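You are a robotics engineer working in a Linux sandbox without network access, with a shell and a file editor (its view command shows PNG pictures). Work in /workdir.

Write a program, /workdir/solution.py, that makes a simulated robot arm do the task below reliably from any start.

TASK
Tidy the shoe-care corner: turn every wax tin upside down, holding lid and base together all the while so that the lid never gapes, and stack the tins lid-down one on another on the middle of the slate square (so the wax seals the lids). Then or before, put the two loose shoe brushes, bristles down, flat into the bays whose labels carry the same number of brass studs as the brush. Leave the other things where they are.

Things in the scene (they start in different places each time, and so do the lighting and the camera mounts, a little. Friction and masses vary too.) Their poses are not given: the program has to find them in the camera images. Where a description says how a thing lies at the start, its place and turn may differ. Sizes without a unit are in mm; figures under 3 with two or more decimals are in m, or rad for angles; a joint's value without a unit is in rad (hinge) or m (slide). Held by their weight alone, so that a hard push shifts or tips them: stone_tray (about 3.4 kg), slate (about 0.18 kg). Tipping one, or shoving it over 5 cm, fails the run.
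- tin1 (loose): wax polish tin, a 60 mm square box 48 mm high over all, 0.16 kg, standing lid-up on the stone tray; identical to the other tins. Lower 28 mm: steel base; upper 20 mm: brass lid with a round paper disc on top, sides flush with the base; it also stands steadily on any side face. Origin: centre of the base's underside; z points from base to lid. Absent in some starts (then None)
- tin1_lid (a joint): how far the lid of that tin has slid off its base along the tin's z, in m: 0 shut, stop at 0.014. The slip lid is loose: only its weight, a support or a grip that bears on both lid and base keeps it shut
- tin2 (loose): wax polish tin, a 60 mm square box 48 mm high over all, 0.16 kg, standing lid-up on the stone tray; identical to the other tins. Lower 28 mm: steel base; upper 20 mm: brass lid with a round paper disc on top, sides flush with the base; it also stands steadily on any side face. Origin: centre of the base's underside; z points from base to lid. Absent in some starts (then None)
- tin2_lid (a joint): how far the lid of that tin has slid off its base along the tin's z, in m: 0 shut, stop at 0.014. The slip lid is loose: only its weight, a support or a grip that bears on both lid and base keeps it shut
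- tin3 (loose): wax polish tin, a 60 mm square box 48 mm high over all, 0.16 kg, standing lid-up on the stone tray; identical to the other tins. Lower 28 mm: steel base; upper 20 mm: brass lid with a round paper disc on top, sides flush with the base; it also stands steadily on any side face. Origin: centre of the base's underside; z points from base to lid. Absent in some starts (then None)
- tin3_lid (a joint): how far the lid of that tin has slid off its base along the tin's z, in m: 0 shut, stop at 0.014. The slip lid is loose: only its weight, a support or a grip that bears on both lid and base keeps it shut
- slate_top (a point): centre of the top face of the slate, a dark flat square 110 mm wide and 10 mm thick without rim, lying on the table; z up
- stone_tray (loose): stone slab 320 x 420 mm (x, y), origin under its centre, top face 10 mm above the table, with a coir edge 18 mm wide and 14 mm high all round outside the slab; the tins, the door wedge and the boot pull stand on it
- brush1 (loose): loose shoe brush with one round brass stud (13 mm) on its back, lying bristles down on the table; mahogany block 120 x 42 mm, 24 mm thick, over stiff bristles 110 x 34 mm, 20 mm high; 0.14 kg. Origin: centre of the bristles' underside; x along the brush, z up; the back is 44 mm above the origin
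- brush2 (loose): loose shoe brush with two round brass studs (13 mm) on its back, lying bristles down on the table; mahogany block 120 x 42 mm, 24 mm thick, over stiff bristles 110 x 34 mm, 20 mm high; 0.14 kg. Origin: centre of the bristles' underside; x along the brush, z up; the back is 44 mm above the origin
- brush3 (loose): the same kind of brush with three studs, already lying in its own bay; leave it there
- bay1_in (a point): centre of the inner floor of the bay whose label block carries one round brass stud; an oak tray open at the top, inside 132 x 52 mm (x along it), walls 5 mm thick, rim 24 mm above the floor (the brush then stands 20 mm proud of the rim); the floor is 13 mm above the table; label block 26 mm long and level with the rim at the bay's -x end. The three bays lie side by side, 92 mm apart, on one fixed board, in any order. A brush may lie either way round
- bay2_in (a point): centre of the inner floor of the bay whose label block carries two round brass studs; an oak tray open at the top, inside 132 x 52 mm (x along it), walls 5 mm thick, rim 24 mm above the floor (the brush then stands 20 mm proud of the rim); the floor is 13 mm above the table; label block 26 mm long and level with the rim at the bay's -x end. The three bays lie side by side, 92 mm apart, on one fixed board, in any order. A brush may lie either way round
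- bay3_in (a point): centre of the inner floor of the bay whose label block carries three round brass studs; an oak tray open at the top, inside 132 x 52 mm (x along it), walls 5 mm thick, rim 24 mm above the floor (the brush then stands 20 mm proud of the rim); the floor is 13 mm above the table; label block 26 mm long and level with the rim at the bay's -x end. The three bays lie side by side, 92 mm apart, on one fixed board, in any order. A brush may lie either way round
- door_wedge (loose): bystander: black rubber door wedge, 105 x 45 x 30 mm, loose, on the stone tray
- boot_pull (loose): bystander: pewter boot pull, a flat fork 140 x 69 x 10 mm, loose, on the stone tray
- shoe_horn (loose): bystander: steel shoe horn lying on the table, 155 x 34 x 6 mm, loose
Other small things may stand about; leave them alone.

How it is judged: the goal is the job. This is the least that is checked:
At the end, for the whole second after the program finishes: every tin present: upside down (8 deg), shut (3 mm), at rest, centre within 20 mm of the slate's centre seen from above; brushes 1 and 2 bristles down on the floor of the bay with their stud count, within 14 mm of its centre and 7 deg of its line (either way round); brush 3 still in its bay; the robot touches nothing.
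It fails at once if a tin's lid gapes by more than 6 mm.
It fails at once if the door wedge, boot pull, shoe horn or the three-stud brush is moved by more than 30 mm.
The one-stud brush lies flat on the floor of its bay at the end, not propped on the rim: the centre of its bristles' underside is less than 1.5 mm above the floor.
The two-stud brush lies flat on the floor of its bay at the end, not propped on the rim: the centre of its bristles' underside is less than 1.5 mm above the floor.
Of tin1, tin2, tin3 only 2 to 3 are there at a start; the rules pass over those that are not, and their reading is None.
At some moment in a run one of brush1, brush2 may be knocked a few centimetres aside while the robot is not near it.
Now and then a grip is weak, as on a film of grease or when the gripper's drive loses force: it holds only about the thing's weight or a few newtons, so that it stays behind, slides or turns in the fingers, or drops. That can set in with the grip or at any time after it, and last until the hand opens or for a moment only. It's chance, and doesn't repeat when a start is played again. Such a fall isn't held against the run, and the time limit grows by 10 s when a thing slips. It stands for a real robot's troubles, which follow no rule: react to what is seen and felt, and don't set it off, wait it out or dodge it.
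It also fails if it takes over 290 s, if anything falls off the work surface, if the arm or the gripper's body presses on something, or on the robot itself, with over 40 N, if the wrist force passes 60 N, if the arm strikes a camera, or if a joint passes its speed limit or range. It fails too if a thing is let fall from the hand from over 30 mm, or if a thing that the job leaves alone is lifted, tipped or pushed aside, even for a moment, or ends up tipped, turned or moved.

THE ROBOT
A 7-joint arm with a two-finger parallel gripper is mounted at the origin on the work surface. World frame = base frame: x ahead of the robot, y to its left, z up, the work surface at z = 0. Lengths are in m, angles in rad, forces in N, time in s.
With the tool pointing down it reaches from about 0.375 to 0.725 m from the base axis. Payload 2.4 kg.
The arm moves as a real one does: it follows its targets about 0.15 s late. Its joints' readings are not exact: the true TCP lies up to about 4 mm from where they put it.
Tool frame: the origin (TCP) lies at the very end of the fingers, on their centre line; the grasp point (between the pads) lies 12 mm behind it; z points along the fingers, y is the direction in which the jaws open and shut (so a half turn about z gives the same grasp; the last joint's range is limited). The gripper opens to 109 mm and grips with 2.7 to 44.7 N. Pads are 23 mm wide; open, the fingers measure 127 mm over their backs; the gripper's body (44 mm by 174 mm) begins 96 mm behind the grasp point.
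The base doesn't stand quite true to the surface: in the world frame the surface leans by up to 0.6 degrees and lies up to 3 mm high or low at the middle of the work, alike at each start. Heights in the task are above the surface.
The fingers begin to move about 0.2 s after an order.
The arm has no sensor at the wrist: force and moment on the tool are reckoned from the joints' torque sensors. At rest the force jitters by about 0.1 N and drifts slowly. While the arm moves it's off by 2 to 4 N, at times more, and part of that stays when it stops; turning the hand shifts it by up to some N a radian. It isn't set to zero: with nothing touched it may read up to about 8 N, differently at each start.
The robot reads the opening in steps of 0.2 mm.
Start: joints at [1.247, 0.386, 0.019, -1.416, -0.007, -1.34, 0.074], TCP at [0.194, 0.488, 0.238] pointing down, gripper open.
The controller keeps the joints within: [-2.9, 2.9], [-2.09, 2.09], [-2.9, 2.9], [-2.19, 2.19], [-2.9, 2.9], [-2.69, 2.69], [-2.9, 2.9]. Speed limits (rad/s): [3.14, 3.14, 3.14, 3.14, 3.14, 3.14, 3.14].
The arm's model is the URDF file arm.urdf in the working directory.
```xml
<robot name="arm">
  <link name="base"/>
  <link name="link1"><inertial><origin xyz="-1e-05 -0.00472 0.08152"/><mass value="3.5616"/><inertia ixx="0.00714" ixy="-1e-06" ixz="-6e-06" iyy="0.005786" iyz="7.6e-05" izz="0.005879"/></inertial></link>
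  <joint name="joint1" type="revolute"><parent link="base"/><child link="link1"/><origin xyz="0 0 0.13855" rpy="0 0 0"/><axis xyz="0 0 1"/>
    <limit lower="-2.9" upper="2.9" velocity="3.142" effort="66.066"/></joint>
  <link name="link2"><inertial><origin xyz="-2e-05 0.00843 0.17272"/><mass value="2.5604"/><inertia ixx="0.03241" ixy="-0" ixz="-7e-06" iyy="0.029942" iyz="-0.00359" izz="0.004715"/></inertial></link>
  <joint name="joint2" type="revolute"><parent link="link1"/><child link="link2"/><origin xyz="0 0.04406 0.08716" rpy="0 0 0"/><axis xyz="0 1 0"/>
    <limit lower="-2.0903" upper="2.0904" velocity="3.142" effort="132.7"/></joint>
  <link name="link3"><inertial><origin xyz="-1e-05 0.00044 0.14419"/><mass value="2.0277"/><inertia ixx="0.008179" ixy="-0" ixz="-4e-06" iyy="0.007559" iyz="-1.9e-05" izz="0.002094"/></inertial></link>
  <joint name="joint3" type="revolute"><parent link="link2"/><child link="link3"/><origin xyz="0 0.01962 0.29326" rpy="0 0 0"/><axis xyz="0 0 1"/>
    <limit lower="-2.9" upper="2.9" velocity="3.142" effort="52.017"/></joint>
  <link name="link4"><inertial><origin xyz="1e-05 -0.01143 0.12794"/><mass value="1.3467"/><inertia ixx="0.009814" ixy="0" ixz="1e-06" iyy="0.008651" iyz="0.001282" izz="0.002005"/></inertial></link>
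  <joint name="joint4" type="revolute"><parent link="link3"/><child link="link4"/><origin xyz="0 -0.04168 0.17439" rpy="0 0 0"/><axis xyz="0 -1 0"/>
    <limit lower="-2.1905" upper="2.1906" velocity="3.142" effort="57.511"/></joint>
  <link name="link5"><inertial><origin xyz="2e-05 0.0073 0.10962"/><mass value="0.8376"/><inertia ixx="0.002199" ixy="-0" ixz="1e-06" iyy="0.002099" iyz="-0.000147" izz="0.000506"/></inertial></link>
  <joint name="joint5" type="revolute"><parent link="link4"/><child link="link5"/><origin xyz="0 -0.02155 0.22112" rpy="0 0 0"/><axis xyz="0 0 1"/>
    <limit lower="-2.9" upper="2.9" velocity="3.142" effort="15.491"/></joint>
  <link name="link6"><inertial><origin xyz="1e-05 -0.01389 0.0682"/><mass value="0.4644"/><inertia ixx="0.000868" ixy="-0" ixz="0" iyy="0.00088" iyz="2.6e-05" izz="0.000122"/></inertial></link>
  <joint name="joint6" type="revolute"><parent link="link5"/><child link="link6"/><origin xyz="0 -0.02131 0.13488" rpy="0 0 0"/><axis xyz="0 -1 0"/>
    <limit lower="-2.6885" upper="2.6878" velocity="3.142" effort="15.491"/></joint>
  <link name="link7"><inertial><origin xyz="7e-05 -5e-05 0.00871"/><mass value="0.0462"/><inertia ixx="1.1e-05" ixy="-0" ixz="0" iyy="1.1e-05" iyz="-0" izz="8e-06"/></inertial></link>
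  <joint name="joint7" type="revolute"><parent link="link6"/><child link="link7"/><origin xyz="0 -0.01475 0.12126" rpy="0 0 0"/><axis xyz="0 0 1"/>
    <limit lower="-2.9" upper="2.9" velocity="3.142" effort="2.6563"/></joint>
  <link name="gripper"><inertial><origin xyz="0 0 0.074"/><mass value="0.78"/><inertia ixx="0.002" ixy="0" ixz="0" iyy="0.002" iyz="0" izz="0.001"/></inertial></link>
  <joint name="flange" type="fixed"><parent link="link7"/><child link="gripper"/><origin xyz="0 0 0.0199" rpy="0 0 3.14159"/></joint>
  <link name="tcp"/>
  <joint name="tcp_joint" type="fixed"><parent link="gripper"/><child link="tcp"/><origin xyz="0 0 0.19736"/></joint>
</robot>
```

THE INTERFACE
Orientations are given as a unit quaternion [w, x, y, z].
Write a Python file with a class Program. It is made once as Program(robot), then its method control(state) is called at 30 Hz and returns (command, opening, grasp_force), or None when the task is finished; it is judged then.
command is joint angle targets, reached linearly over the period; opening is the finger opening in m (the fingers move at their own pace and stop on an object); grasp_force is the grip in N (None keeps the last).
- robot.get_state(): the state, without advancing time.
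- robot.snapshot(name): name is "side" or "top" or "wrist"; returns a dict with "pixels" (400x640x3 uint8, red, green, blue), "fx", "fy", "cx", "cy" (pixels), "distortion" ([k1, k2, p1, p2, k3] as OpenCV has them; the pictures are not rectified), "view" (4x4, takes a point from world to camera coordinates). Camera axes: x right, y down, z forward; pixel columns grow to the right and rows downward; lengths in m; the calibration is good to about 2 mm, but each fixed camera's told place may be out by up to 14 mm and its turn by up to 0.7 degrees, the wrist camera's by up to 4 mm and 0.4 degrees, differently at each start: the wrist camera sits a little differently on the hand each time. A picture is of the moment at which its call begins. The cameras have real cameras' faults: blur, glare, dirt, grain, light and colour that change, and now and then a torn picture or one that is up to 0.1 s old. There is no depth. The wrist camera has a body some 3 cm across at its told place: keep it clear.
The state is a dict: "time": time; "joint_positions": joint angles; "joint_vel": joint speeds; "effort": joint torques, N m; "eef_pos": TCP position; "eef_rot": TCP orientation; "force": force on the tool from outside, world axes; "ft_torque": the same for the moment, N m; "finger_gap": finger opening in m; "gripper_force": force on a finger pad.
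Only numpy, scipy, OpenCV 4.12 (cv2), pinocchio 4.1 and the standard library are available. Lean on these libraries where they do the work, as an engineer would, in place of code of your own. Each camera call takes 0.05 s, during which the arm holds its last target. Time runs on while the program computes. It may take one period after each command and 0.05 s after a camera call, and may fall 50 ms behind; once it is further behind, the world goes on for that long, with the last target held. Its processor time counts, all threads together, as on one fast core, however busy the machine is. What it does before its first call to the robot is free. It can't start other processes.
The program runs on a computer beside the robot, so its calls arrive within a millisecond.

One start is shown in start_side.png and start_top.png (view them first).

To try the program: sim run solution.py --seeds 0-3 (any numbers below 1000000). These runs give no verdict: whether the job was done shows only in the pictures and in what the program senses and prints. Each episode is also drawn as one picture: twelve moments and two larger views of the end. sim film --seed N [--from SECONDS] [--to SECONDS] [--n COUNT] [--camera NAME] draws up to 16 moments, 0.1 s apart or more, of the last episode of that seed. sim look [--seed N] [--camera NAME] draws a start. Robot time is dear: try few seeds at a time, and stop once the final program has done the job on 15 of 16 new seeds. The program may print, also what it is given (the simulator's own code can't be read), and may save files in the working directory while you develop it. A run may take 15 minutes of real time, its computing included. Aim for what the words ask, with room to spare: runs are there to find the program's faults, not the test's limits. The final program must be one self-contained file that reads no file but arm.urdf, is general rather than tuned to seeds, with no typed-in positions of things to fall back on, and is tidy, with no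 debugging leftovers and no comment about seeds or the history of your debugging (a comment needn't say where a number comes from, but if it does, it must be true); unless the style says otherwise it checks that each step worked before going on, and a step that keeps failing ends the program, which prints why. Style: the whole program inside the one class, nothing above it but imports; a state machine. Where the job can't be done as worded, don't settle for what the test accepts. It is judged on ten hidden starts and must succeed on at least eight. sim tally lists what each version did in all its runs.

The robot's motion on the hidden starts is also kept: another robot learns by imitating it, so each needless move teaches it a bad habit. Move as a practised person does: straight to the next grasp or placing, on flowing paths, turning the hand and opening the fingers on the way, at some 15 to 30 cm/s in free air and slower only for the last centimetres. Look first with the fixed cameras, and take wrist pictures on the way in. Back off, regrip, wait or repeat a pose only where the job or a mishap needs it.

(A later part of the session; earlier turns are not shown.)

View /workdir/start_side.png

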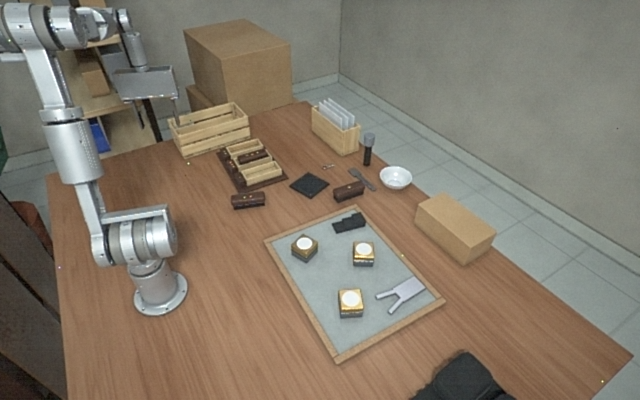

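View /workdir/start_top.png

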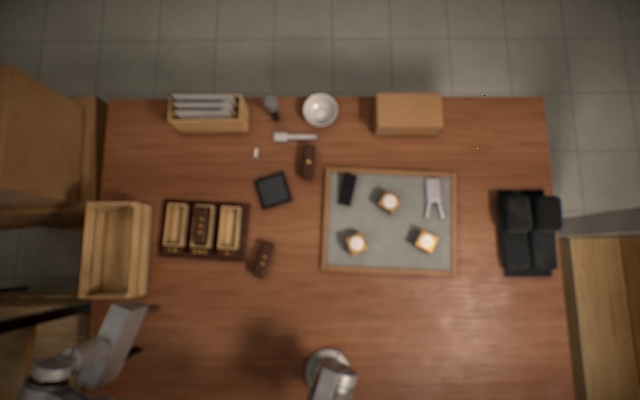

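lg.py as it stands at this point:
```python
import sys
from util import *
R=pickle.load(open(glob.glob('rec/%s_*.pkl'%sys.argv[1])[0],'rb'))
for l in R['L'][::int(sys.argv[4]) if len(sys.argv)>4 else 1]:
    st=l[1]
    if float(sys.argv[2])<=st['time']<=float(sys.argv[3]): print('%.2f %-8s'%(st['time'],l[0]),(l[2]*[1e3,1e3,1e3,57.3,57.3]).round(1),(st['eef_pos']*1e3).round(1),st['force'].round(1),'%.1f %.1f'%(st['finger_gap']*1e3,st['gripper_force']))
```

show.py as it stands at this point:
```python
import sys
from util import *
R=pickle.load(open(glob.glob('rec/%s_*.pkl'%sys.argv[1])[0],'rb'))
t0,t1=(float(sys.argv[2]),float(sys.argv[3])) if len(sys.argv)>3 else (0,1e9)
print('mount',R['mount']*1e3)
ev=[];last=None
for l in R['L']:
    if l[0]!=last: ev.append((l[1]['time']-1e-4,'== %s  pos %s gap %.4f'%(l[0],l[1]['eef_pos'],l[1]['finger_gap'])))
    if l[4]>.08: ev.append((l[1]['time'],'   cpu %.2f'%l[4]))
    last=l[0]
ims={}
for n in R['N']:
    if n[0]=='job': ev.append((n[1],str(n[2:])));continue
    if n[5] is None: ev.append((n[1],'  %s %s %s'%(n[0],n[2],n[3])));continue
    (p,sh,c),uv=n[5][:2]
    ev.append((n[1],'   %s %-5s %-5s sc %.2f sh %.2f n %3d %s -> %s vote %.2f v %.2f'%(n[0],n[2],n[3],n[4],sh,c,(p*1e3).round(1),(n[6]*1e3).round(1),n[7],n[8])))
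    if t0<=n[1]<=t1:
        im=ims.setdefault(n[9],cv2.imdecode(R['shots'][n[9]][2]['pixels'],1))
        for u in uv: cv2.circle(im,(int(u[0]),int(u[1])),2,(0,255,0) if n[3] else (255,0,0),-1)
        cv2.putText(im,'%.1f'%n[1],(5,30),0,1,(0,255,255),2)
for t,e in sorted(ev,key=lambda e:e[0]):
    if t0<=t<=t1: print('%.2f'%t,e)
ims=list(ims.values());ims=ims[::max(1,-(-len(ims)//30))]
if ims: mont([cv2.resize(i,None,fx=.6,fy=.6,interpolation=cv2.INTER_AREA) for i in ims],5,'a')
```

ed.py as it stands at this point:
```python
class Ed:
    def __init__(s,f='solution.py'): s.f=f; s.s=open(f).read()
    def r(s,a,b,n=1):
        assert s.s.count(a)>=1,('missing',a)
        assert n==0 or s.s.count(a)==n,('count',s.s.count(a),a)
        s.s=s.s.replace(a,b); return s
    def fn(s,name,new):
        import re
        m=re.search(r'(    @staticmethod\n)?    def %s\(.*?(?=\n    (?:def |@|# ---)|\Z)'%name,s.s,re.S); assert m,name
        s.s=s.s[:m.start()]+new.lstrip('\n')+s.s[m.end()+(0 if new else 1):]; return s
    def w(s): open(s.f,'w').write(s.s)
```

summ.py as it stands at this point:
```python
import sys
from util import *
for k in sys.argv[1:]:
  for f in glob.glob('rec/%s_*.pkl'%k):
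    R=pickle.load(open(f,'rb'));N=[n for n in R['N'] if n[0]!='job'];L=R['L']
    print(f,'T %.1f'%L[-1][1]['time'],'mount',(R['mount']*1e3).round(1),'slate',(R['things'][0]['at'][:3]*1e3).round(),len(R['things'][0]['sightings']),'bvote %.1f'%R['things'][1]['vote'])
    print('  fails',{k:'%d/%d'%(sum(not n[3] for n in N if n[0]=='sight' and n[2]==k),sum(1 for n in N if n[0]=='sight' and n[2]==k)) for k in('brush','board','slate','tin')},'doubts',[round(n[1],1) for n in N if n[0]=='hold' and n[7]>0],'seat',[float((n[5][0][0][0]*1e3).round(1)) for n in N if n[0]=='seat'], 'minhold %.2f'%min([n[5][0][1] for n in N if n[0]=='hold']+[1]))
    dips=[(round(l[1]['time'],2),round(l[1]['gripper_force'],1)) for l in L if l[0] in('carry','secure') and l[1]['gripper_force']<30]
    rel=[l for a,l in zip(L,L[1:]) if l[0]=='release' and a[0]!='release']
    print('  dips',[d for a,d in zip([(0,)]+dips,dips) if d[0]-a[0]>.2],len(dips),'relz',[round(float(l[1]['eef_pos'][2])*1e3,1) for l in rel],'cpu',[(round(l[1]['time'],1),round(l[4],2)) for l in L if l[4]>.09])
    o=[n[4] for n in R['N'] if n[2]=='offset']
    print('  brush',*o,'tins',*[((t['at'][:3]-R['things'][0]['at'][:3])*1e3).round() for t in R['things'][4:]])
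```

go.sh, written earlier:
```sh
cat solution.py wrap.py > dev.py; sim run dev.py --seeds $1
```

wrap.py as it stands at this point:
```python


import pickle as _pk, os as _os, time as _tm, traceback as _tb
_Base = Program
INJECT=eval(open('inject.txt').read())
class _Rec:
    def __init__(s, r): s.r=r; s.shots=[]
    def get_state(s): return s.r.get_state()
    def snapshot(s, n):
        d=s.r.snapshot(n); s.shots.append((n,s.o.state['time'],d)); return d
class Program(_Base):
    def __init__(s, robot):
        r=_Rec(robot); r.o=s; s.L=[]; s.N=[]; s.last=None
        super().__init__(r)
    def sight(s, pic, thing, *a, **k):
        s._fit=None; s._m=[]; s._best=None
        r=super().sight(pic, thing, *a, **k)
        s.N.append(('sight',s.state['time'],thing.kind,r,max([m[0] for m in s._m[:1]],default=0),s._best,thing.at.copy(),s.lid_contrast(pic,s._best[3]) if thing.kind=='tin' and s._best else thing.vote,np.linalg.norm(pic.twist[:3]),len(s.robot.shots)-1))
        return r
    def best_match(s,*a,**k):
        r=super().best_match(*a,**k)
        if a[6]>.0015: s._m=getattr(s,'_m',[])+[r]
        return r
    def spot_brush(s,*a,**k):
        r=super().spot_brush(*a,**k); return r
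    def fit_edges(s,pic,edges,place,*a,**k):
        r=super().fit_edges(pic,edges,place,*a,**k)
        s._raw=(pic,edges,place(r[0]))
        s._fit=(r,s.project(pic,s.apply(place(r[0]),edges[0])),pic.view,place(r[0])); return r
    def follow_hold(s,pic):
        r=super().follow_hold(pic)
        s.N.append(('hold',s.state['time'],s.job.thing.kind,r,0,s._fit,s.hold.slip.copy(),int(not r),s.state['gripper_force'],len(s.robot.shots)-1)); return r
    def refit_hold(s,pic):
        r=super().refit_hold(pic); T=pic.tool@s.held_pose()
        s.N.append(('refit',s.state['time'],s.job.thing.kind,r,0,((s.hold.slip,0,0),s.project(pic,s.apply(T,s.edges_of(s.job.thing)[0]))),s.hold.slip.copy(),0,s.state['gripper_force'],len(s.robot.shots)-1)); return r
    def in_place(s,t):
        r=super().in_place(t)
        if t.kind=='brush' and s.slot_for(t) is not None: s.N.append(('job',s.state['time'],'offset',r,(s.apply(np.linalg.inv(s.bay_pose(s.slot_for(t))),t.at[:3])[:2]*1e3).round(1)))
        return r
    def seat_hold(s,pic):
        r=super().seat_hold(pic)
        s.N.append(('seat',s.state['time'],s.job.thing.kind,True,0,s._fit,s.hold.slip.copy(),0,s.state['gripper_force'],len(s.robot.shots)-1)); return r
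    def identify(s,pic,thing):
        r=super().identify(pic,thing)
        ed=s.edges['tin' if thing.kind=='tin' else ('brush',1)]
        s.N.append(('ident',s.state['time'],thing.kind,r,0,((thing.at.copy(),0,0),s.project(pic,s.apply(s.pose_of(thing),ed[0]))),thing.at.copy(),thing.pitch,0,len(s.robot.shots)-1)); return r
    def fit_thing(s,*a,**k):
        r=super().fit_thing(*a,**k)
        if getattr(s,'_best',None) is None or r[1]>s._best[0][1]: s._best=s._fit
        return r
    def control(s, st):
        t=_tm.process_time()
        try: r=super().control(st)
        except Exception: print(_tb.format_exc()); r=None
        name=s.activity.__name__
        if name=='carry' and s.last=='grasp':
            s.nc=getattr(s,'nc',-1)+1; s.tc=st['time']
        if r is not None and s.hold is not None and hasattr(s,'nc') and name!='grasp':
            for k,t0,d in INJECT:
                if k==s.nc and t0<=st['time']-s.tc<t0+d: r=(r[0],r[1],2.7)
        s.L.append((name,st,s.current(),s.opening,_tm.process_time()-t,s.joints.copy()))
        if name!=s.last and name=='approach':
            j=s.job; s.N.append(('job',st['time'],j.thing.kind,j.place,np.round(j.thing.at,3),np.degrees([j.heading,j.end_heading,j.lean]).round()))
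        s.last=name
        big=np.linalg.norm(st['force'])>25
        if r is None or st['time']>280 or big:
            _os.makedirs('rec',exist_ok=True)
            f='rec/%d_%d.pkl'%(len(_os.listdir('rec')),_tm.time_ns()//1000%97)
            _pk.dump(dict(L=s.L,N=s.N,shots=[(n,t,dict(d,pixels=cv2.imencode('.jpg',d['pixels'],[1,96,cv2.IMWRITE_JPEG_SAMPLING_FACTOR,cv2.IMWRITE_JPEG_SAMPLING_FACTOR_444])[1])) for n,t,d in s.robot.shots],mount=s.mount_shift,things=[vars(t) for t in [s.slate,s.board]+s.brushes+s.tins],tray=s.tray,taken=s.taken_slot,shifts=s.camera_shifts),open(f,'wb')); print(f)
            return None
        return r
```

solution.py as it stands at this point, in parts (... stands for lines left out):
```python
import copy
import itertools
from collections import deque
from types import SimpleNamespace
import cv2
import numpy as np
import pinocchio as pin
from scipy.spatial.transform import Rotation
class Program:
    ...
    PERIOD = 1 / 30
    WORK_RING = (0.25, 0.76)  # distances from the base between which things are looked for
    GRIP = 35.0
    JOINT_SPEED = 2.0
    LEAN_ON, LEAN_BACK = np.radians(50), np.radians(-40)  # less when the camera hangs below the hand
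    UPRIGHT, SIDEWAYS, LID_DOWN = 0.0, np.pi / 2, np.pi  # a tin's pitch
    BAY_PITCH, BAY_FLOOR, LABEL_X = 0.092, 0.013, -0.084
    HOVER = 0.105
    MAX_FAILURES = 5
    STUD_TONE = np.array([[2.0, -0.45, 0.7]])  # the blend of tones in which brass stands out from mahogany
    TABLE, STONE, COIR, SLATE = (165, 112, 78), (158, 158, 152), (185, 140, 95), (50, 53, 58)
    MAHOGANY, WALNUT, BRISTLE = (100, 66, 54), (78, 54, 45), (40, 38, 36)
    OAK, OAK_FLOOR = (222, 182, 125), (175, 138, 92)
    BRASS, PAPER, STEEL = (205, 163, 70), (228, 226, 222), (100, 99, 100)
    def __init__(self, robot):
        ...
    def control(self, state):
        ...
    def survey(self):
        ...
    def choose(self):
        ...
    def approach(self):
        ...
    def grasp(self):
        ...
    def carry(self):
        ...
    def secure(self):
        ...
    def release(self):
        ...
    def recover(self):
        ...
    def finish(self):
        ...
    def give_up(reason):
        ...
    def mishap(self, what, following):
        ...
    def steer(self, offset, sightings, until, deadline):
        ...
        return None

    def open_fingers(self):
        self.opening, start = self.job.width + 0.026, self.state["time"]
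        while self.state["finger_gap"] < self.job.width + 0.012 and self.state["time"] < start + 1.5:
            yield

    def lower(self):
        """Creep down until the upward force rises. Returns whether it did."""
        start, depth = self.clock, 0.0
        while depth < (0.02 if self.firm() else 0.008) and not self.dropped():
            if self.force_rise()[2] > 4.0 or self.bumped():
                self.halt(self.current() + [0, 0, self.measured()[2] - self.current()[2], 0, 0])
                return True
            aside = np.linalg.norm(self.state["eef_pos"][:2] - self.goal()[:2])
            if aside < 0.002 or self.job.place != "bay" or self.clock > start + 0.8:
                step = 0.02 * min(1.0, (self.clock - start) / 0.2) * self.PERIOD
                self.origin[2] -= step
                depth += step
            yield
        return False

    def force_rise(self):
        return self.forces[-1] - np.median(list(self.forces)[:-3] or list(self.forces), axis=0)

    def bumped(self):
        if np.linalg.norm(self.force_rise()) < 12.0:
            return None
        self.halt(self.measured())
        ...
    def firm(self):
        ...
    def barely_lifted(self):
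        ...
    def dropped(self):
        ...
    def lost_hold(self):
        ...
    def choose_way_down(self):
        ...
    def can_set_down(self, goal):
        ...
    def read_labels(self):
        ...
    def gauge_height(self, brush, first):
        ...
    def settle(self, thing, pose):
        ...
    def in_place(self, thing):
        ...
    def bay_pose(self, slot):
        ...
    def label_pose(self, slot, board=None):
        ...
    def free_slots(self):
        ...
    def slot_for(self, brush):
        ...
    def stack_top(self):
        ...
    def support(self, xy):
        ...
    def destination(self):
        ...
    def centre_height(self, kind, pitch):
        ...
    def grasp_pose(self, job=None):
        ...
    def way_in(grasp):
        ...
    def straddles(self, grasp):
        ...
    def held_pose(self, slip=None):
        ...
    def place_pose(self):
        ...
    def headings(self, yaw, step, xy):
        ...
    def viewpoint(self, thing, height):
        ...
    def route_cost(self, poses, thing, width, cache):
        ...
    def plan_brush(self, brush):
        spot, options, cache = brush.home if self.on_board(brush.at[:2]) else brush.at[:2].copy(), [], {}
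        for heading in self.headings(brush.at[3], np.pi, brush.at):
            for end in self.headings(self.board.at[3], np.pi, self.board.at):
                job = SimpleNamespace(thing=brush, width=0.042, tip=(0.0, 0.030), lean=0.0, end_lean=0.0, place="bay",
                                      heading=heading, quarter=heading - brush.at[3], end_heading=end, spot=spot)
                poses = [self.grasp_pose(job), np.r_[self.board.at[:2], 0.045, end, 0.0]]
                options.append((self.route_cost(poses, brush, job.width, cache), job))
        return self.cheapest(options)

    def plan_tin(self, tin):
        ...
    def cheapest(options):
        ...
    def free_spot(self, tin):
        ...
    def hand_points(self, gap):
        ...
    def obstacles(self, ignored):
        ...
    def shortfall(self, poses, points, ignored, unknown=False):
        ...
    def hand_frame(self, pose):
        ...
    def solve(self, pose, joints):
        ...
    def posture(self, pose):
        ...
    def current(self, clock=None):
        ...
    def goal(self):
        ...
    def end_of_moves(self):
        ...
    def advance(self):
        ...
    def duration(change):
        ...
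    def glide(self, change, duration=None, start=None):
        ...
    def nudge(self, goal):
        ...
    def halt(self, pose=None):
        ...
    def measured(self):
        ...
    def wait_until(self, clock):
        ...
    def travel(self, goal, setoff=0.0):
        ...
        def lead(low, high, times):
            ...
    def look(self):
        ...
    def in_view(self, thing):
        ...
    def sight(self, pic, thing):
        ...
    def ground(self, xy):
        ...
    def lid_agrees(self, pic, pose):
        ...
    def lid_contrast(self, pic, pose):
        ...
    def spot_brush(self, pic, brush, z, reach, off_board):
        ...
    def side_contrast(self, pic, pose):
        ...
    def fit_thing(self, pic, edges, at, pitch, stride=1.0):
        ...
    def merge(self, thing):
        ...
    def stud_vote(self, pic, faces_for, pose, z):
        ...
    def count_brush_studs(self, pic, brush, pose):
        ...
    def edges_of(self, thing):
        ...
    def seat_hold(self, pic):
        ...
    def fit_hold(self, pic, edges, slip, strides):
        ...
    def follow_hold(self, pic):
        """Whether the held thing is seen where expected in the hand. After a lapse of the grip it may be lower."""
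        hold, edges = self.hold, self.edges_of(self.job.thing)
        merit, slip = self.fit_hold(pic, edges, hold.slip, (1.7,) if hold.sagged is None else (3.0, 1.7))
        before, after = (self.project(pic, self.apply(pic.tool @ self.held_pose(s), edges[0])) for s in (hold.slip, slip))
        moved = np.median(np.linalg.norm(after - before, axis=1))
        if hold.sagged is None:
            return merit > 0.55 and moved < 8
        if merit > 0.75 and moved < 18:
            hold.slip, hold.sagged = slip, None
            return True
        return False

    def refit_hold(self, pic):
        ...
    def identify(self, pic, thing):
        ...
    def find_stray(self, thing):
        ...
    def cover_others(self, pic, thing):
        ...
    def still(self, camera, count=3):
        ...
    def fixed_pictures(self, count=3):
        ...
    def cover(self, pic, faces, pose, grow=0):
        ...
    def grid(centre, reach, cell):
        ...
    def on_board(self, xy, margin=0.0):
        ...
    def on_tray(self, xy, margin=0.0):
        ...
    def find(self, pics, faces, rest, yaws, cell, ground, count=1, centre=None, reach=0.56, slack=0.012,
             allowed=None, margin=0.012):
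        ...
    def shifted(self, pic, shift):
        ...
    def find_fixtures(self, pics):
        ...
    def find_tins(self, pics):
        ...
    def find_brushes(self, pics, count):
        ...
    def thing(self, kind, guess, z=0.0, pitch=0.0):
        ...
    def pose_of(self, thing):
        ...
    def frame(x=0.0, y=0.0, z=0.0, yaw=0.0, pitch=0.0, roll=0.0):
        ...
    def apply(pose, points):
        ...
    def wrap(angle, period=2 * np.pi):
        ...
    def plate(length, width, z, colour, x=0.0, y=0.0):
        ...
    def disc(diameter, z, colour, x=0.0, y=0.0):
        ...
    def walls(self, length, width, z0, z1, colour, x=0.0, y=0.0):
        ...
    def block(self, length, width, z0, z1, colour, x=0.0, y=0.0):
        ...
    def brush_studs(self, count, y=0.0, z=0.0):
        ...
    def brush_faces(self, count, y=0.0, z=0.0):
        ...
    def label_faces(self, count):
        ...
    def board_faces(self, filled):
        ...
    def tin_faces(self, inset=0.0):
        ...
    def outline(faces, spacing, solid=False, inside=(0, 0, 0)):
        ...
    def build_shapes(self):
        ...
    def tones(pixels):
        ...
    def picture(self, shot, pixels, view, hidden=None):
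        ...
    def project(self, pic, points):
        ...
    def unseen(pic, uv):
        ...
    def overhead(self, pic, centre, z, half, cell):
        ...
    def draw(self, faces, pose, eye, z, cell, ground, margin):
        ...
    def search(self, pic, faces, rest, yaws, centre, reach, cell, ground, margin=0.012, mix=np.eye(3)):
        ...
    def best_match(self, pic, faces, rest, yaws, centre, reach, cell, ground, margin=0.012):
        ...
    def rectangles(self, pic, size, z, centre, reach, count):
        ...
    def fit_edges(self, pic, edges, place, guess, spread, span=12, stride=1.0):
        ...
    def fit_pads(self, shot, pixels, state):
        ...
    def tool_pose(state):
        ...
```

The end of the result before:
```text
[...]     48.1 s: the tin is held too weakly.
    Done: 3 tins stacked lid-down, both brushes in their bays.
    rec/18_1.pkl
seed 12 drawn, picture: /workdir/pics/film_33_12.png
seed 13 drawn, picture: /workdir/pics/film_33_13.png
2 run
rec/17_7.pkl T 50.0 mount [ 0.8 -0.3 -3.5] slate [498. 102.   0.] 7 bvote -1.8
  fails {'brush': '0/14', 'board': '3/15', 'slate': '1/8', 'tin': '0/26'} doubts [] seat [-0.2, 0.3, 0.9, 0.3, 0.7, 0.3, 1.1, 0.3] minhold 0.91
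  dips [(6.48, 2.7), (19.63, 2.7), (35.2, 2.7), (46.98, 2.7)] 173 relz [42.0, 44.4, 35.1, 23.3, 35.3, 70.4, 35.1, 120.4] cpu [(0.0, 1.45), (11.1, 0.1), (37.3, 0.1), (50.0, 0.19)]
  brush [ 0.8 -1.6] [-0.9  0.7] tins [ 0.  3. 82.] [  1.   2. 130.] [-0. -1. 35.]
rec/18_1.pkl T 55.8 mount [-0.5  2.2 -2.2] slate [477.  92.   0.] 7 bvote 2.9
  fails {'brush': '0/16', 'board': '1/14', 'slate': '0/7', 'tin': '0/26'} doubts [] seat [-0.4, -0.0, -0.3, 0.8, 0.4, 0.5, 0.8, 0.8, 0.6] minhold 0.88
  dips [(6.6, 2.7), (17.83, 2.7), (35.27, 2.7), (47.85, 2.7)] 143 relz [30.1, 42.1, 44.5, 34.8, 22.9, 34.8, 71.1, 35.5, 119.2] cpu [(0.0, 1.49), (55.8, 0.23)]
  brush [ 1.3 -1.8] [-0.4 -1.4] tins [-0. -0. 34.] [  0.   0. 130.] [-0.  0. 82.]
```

```bash
cd /workdir; python3 lg.py 17 6.4 9.7 2; python3 show.py 17 6 10.5
```

View /workdir/pics/a.png

```text
6.45 carry    [616.  246.4 103.1   5.8   0. ] [638.  202.2 104.2] [ 2.6  4.5 -2.8] 41.8 35.0
6.52 carry    [607.7 264.7 103.1   5.2   0. ] [630.1 220.5 104.3] [ 1.5  4.  -2.2] 42.0 2.7
6.58 carry    [593.1 296.7 103.1   4.3   0. ] [622.  238.1 104.3] [ 1.7  2.7 -2.2] 42.0 2.7
6.70 secure   [589.  305.7 103.    4.    0. ] [607.8 268.9 104.3] [ 2.   3.3 -1.4] 42.0 2.7
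6.82 carry    [588.4 306.9 103.    4.    0. ] [593.6 299.1 104.3] [ 1.8  5.7 -0.9] 42.0 2.7
6.93 carry    [586.4 311.3 103.    3.9   0.1] [588.6 309.  104.1] [ 2.5  5.  -1.9] 42.0 2.7
7.00 carry    [583.  318.6 103.    3.7   0.1] [588.2 309.1 104. ] [ 2.9  4.5 -1.6] 42.0 2.7
7.07 carry    [574.4 337.3 103.    3.2   0.2] [588.  309.5 104. ] [ 3.   4.7 -1.7] 42.0 2.7
7.18 carry    [568.3 350.5 103.    2.9   0.3] [583.7 316.6 104.2] [ 2.9  3.1 -2.2] 42.0 2.7
7.25 carry    [559.2 370.1 103.    2.6   0.5] [578.2 326.9 104.5] [ 1.9  4.2 -1. ] 42.0 2.7
7.37 carry    [550.3 389.5 102.9   2.2   0.6] [567.  350.6 104.8] [ 0.6  4.4 -1.5] 42.0 2.7
7.43 carry    [544.4 402.1 101.4   2.    0.8] [560.6 366.  104.8] [ 1.7  3.6 -1.6] 42.0 2.7
7.50 carry    [536.6 419.1  91.1   1.6   0.9] [553.9 380.7 104.7] [ 1.3  3.8 -1.3] 42.0 2.7
7.62 carry    [533.9 425.1  82.    1.4   1. ] [541.8 404.8 101.3] [ 0.   6.1 -1. ] 42.0 2.7
7.68 carry    [532.4 428.4  68.2   1.3   1.1] [537.8 413.9  96.7] [ 1.9  3.5 -1.8] 42.0 2.7
7.80 carry    [532.4 428.4  56.    1.4   1.1] [533.8 427.1  82.2] [ 1.4  5.4 -1.8] 42.0 2.7
7.87 carry    [532.4 428.3  49.8   1.4   1.2] [532.3 429.1  72.9] [ 1.6  4.7 -1.3] 42.0 2.7
7.93 carry    [532.4 428.2  46.5   1.4   1.2] [532.2 428.8  63.5] [ 2.   4.1 -1.8] 42.0 2.7
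8.00 carry    [532.4 428.1  45.5   1.4   1.2] [532.3 428.1  55.6] [ 1.7  4.2 -1.3] 42.0 2.7
8.07 carry    [532.4 428.1  44.3   1.4   1.2] [532.5 427.5  50.3] [ 1.5  4.2 -1.2] 42.0 2.7
8.13 carry    [532.4 428.1  42.9   1.4   1.2] [532.9 426.7  47.5] [ 1.6  4.5 -1.5] 42.0 2.7
8.20 carry    [532.4 428.1  42.3   1.4   1.2] [533.4 426.   45.7] [ 1.8  4.1 -1.6] 42.0 2.7
8.27 carry    [532.4 428.1  42.3   1.4   1.2] [534.3 425.4  44.3] [ 1.7  4.6 -1.5] 42.0 2.7
8.33 carry    [532.4 428.1  42.3   1.4   1.2] [534.3 425.3  43.3] [ 1.2  4.1 -1.6] 42.0 2.7
8.40 carry    [532.4 428.1  42.3   1.4   1.2] [534. 426.  43.] [ 1.6  4.1 -1.1] 42.0 2.7
8.47 carry    [532.4 428.1  42.3   1.4   1.2] [533.7 426.5  42.8] [ 2.   3.8 -1.2] 42.0 2.7
8.53 carry    [532.4 428.1  40.9   1.4   1.2] [533.4 427.   42.7] [ 1.8  4.  -1.2] 42.0 2.7
8.60 carry    [532.4 428.1  39.6   1.4   1.2] [533.2 427.3  42.5] [ 1.9  4.1 -1. ] 42.0 2.7
8.67 carry    [532.4 428.1  38.3   1.4   1.2] [533.2 427.5  42.1] [1.4 3.7 1.8] 42.0 2.7
8.73 release  [532.4 428.1  38.3   1.4   1.2] [533.2 427.4  42. ] [0.2 2.5 7.6] 41.8 35.0
8.80 release  [532.4 428.1  38.3   1.4   1.2] [533.2 427.4  41.9] [-0.8  1.9 10.6] 41.8 35.0
8.87 release  [532.4 428.1  38.3   1.4   1.2] [533.2 427.4  41.9] [-1.4  1.5 11.9] 41.8 35.0
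8.93 release  [532.4 428.1  38.3   1.4   1.2] [533.9 428.5  41.1] [1.7 4.6 0.7] 43.5 0.2
9.00 release  [532.4 428.1  38.3   1.4   1.2] [534.4 427.1  40.1] [1.7 3.5 3.1] 51.0 0.8
9.07 approach [532.4 428.1  39.4   1.4   1.2] [534.7 422.8  40.2] [-2.2 -0.1  9.5] 60.0 4.5
9.18 approach [532.4 428.1  43.5   1.4   1.2] [534.8 419.3  40.4] [-2.5 -4.9 14.8] 67.3 6.9
9.25 approach [532.4 428.1  49.7   1.4   1.2] [534.8 419.   40.5] [-1.4 -4.  14.2] 67.7 6.6
9.32 approach [532.4 428.1  56.9   1.4   1.2] [534.7 420.1  40.6] [2.5 2.3 1.9] 67.9 0.5
9.38 recover  [533.5 424.   42.2   1.2   1.2] [530.7 427.6  41.9] [ 1.1  5.4 -1.3] 67.9 0.0
9.45 recover  [533.5 424.   46.4   1.2   1.2] [527.5 430.6  44.8] [-1.   5.2  0.4] 67.9 0.0
9.52 recover  [533.5 424.   52.5   1.2   1.2] [530.8 429.8  43.9] [ 1.7  4.  -0.3] 67.9 0.0
9.58 recover  [533.5 424.   59.5   1.2   1.2] [531.4 426.3  44.4] [ 1.5  4.  -0.7] 67.9 0.0
9.65 recover  [533.5 424.   66.    1.2   1.2] [532.3 422.9  47.7] [ 2.1  3.6 -1.1] 67.9 0.0
mount [ 0.8173 -0.289  -3.5289]
6.15    hold brush True  sc 0.00 sh 0.97 n  32 [-0.4 -0.1 -2.9] -> [-0.2 -0.  -0. ] vote 0.00 v 34.98
6.37    hold brush True  sc 0.00 sh 0.94 n  32 [-0.5 -0.2 -3.5] -> [-0.2 -0.  -0. ] vote 0.00 v 34.98
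6.37    sight board False sc 0.00 sh 0.76 n  33 [532.4 333.7  54.2] -> [534.8 334.2   0.    9.7] vote -1.84 v 0.20
6.58    hold brush True  sc 0.00 sh 0.94 n  32 [-1.3 -0.5 -8.8] -> [ 0.3 -1.3 -8.8] vote 0.00 v 2.70
6.58    sight board False sc 0.00 sh 0.86 n  22 [533.3 335.2  18. ] -> [534.8 334.2   0.    9.7] vote -1.84 v 0.28
6.70 == secure  pos [0.6078 0.2689 0.1043] gap 0.0420
6.73    hold brush True  sc 0.00 sh 0.94 n  32 [-0.4 -0.  -3.1] -> [  0.3  -1.8 -11.9] vote 0.00 v 2.70
6.82 == carry  pos [0.5936 0.2991 0.1043] gap 0.0420
6.82    hold brush True  sc 0.00 sh 0.97 n  32 [ 0.2  0.2 -0.8] -> [  0.1  -1.6 -12.7] vote 0.00 v 2.70
7.07    hold brush True  sc 0.00 sh 0.94 n  32 [-0.2 -0.1 -2.7] -> [  0.2  -1.8 -15.4] vote 0.00 v 2.70
7.07    sight board True  sc 0.00 sh 0.84 n  93 [535.  336.5  24.1] -> [535.  336.3   0.   22.7] vote -1.84 v 0.01
7.28    hold brush True  sc 0.00 sh 1.00 n  32 [ 0.1  0.1 -1.8] -> [  0.1  -1.7 -17.2] vote 0.00 v 2.69
7.28    sight board True  sc 0.00 sh 0.82 n 112 [532.1 334.8  20.2] -> [535.  336.3   0.   22.7] vote -1.84 v 0.21
7.50    hold brush True  sc 0.00 sh 0.91 n  32 [-0.2  0.1 -2.5] -> [  0.   -1.9 -19.7] vote 0.00 v 2.70
7.50    sight board True  sc 0.00 sh 0.73 n 115 [533.7 332.7  23.2] -> [535.  336.5   0.   23.5] vote -1.84 v 0.24
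7.72    hold brush True  sc 0.00 sh 0.97 n  32 [ 0.3  0.1 -1.4] -> [ -0.1  -1.5 -21.1] vote 0.00 v 2.70
7.72    sight board True  sc 0.00 sh 0.93 n 114 [535.2 334.9  26.1] -> [535.1 336.2   0.   24.6] vote -1.84 v 0.18
8.70 == release  pos [0.5332 0.4274 0.042 ] gap 0.0420
9.07 == approach  pos [0.5347 0.4228 0.0402] gap 0.0600
9.07    sight board True  sc 0.00 sh 0.98 n  83 [534.9 336.   16.1] -> [535.  336.1   0.   20.4] vote -1.84 v 0.06
9.07    sight brush True  sc 0.00 sh 0.65 n  43 [533.9 426.5 -47.2] -> [533.9 426.5  13.  -47.2] vote 4.32 v 0.06
9.07 ('offset', np.True_, array([ 0.8, -1.6]))
9.07 ('brush', 'bay', array([0.348, 0.282, 0.   , 0.   ]), array([0., 1., 0.]))
9.35 == recover  pos [0.5335 0.424  0.0407] gap 0.0679
```

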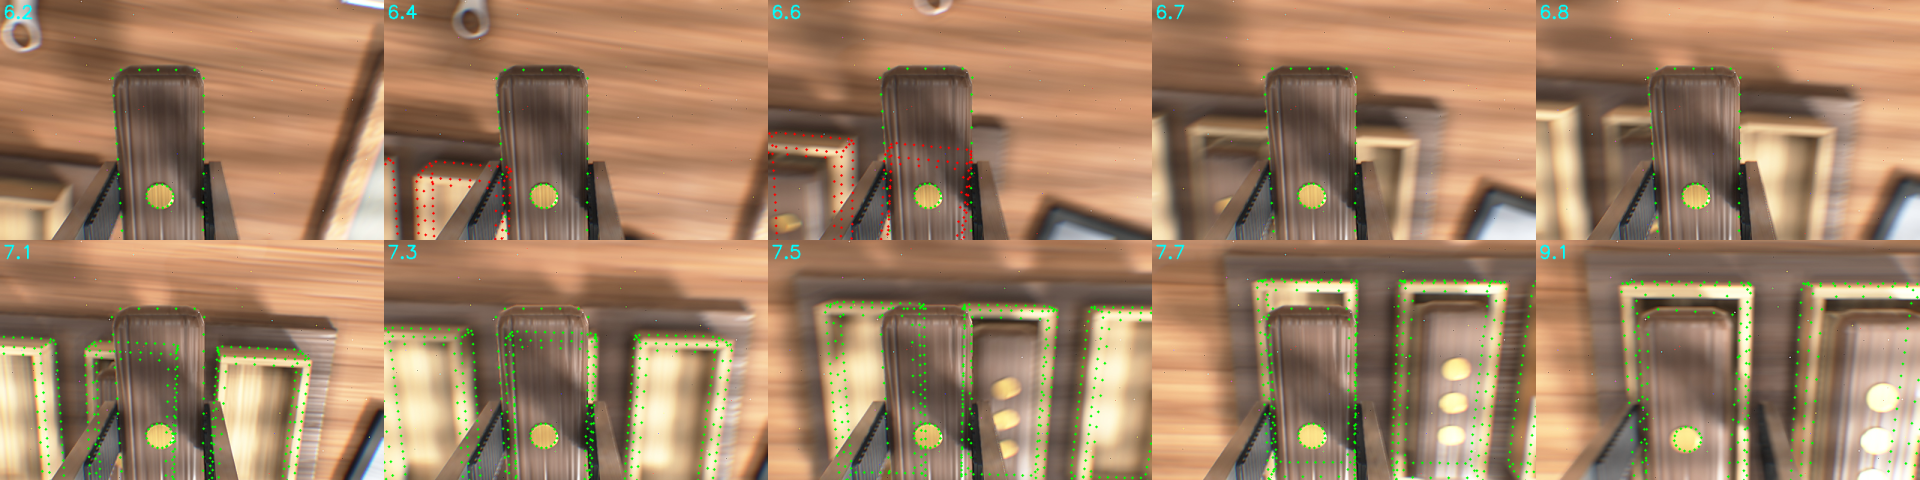

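```bash
cd /workdir; python3 - <<'E'
from ed import Ed
e=Ed()
e.fn('lower','''
    def lower(self):
        """Creep down until the upward force rises; a weak grip passes on little of it. Returns whether it did."""
        start, depth, touched = self.clock, 0.0, False
        while depth < (0.02 if self.firm() else 0.012) and not self.dropped():
            touched = self.force_rise()[2] > 4.0 or self.bumped()
            if touched:
                break
            aside = np.linalg.norm(self.measured()[:2] - self.goal()[:2])
            if aside < 0.002 or self.job.place != "bay" or self.clock > start + 0.8:
                step = 0.02 * min(1.0, (self.clock - start) / 0.2) * self.PERIOD
                self.origin[2] -= step
                depth += step
            yield
        self.halt(np.r_[self.current()[:2], self.measured()[2], self.current()[3:]])
        return touched
''')
e.r("tip=(0.0, 0.030)","tip=(0.0, 0.033)")
e.r('''        if merit > 0.75 and moved < 18:
''','''        if merit > 0.75 and moved < 18:
            if abs(slip[2] - hold.slip[2]) < 0.02:  # So small a turn is not told apart from a shift.
                slip[2] = hold.slip[2]
''')
e.w()
e=Ed('wrap.py').r("INJECT=eval(open('inject.txt').read())","INJECT,MISS=eval(open('inject.txt').read())")
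e.r("    def seat_hold","""    def place_pose(s):
        p=super().place_pose(); k=getattr(s,'nc',-1)+(s.last=='grasp')
        return p+np.array(MISS.get(k,[0]*5))
    def seat_hold""").w()
E
echo "[],{0:[0,.011,.004,0,0],2:[-.01,.04,.026,.7,0],5:[-.13,0,-.01,.3,0]}" > inject.txt; sh go.sh 14-15; python3 summ.py 19 20
```

```text
seed 14: ran (9.04 s, 1.24 s of it while the program computed)
  peaks (forces smoothed over 0.04 s; joint_speed as a share of its limit): {'wrist_N': 33.26, 'joint_speed': 0.38}
  printed:
    rec/20_15.pkl
seed 15: ran (8.78 s, 1.15 s of it while the program computed)
  peaks (forces smoothed over 0.04 s; joint_speed as a share of its limit): {'wrist_N': 24.34, 'joint_speed': 0.27}
  printed:
    rec/19_62.pkl
seed 14 drawn, picture: /workdir/pics/film_35_14.png
seed 15 drawn, picture: /workdir/pics/film_35_15.png
2 run
rec/19_62.pkl T 7.5 mount [-0.2 -3.7 -3.3] slate [429. 117.   0.] 2 bvote -1.8
  fails {'brush': '0/7', 'board': '3/9', 'slate': '0/2', 'tin': '0/0'} doubts [] seat [-0.2] minhold 0.88
  dips [] 0 relz [69.1] cpu [(0.0, 1.41)]
  brush tins [ 166. -394.   34.] [  44. -242.   34.]
rec/20_15.pkl T 7.7 mount [-2.2  0.9 -1.5] slate [615. 212.   0.] 5 bvote 1.2
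  fails {'brush': '0/6', 'board': '3/11', 'slate': '0/5', 'tin': '0/0'} doubts [] seat [-0.3] minhold 0.81
  dips [] 0 relz [68.8] cpu [(0.0, 1.43)]
  brush tins [ -67. -416.   34.] [-205. -320.   34.]
```

```bash
cd /workdir; python3 - <<'E'
from ed import Ed
Ed('wrap.py').r(">25",">45").w()
e=Ed()
e.r("def lead(low, high, times):","def lead(low, high, times, ease=1.0):").r("time = self.duration((high - low) * up)","time = ease * self.duration((high - low) * up)").r("(1 - phase) * cross_time)","(1 - phase) * cross_time, 1.3 if self.hold else 1.0)").w()
E
sh go.sh 14-15; python3 summ.py 21 22
```

```text
seed 14: ran (29.05 s, 1.4 s of it while the program computed)
  peaks (forces smoothed over 0.04 s; joint_speed as a share of its limit): {'wrist_N': 26.41, 'joint_speed': 0.38}
  printed:
    8.1 s: the brush is not seen in its place.
    12.1 s: the brush was not gripped well.
    16.4 s: the brush was not gripped well.
    20.9 s: the brush is not seen in its place.
    25.5 s: the brush is not seen in its place.
    Stopped: a brush could not be put in its place in 5 tries.
    rec/21_11.pkl
seed 15: ran (71.23 s, 1.49 s of it while the program computed)
  peaks (forces smoothed over 0.04 s; joint_speed as a share of its limit): {'wrist_N': 20.75, 'joint_speed': 0.84}
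  printed:
    7.9 s: the brush is not seen in its place.
    12.4 s: the brush was not gripped well.
    16.6 s: the brush was not gripped well.
    27.9 s: the brush is not seen in its place.
    32.1 s: the brush is held too weakly.
    34.2 s: the brush is held too weakly.
    38.2 s: the brush is not seen in its place.
    Done: 2 tins stacked lid-down, both brushes in their bays.
    rec/22_35.pkl
seed 14 drawn, picture: /workdir/pics/film_37_14.png
seed 15 drawn, picture: /workdir/pics/film_37_15.png
2 run
rec/21_11.pkl T 27.4 mount [-2.2  0.9 -1.5] slate [615. 211.   0.] 4 bvote 1.8
  fails {'brush': '3/39', 'board': '3/21', 'slate': '0/4', 'tin': '0/0'} doubts [] seat [-0.3, 4.9, 6.0, -1.1, -2.3] minhold 0.78
  dips [] 0 relz [69.0, 50.9, 50.5] cpu [(0.0, 2.16), (9.1, 0.12), (10.0, 0.11), (13.1, 0.15), (14.1, 0.14), (17.5, 0.14), (18.4, 0.11), (22.0, 0.14), (22.9, 0.18), (26.5, 0.13), (27.4, 0.16)]
  brush [ -4.3 -16.7] [ -4.2 -16.7] [ -4.3 -16.6] [ -7.  -16.9] [ -6.8 -16.3] [ -6.8 -16.4] tins [ -67. -415.   34.] [-205. -319.   34.]
rec/22_35.pkl T 69.5 mount [-0.2 -3.7 -3.3] slate [433. 113.   0.] 6 bvote -9.1
  fails {'brush': '8/59', 'board': '6/43', 'slate': '0/6', 'tin': '0/19'} doubts [54.9, 55.0, 55.1] seat [-0.2, 1.4, -0.8, 0.3, 0.5, 0.7, -0.0, -0.0, -1.5, 1.0, 0.4, 0.5, 1.0] minhold 0.55
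  dips [(31.97, 26.2), (34.05, 19.6)] 49 relz [69.2, 47.7, 89.9, 71.9, 63.2, 34.3, 23.3, 33.9, 69.5] cpu [(0.0, 2.09), (8.9, 0.15), (9.8, 0.16), (13.4, 0.14), (14.3, 0.13), (17.6, 0.12), (18.6, 0.15), (28.8, 0.12), (29.7, 0.1), (44.3, 0.1), (55.1, 0.24), (69.5, 0.22)]
  brush [1.  1.2] [-140.1    4.1] [ 5.3 -3.9] tins [-0. -1. 80.] [-0.  2. 36.]
```

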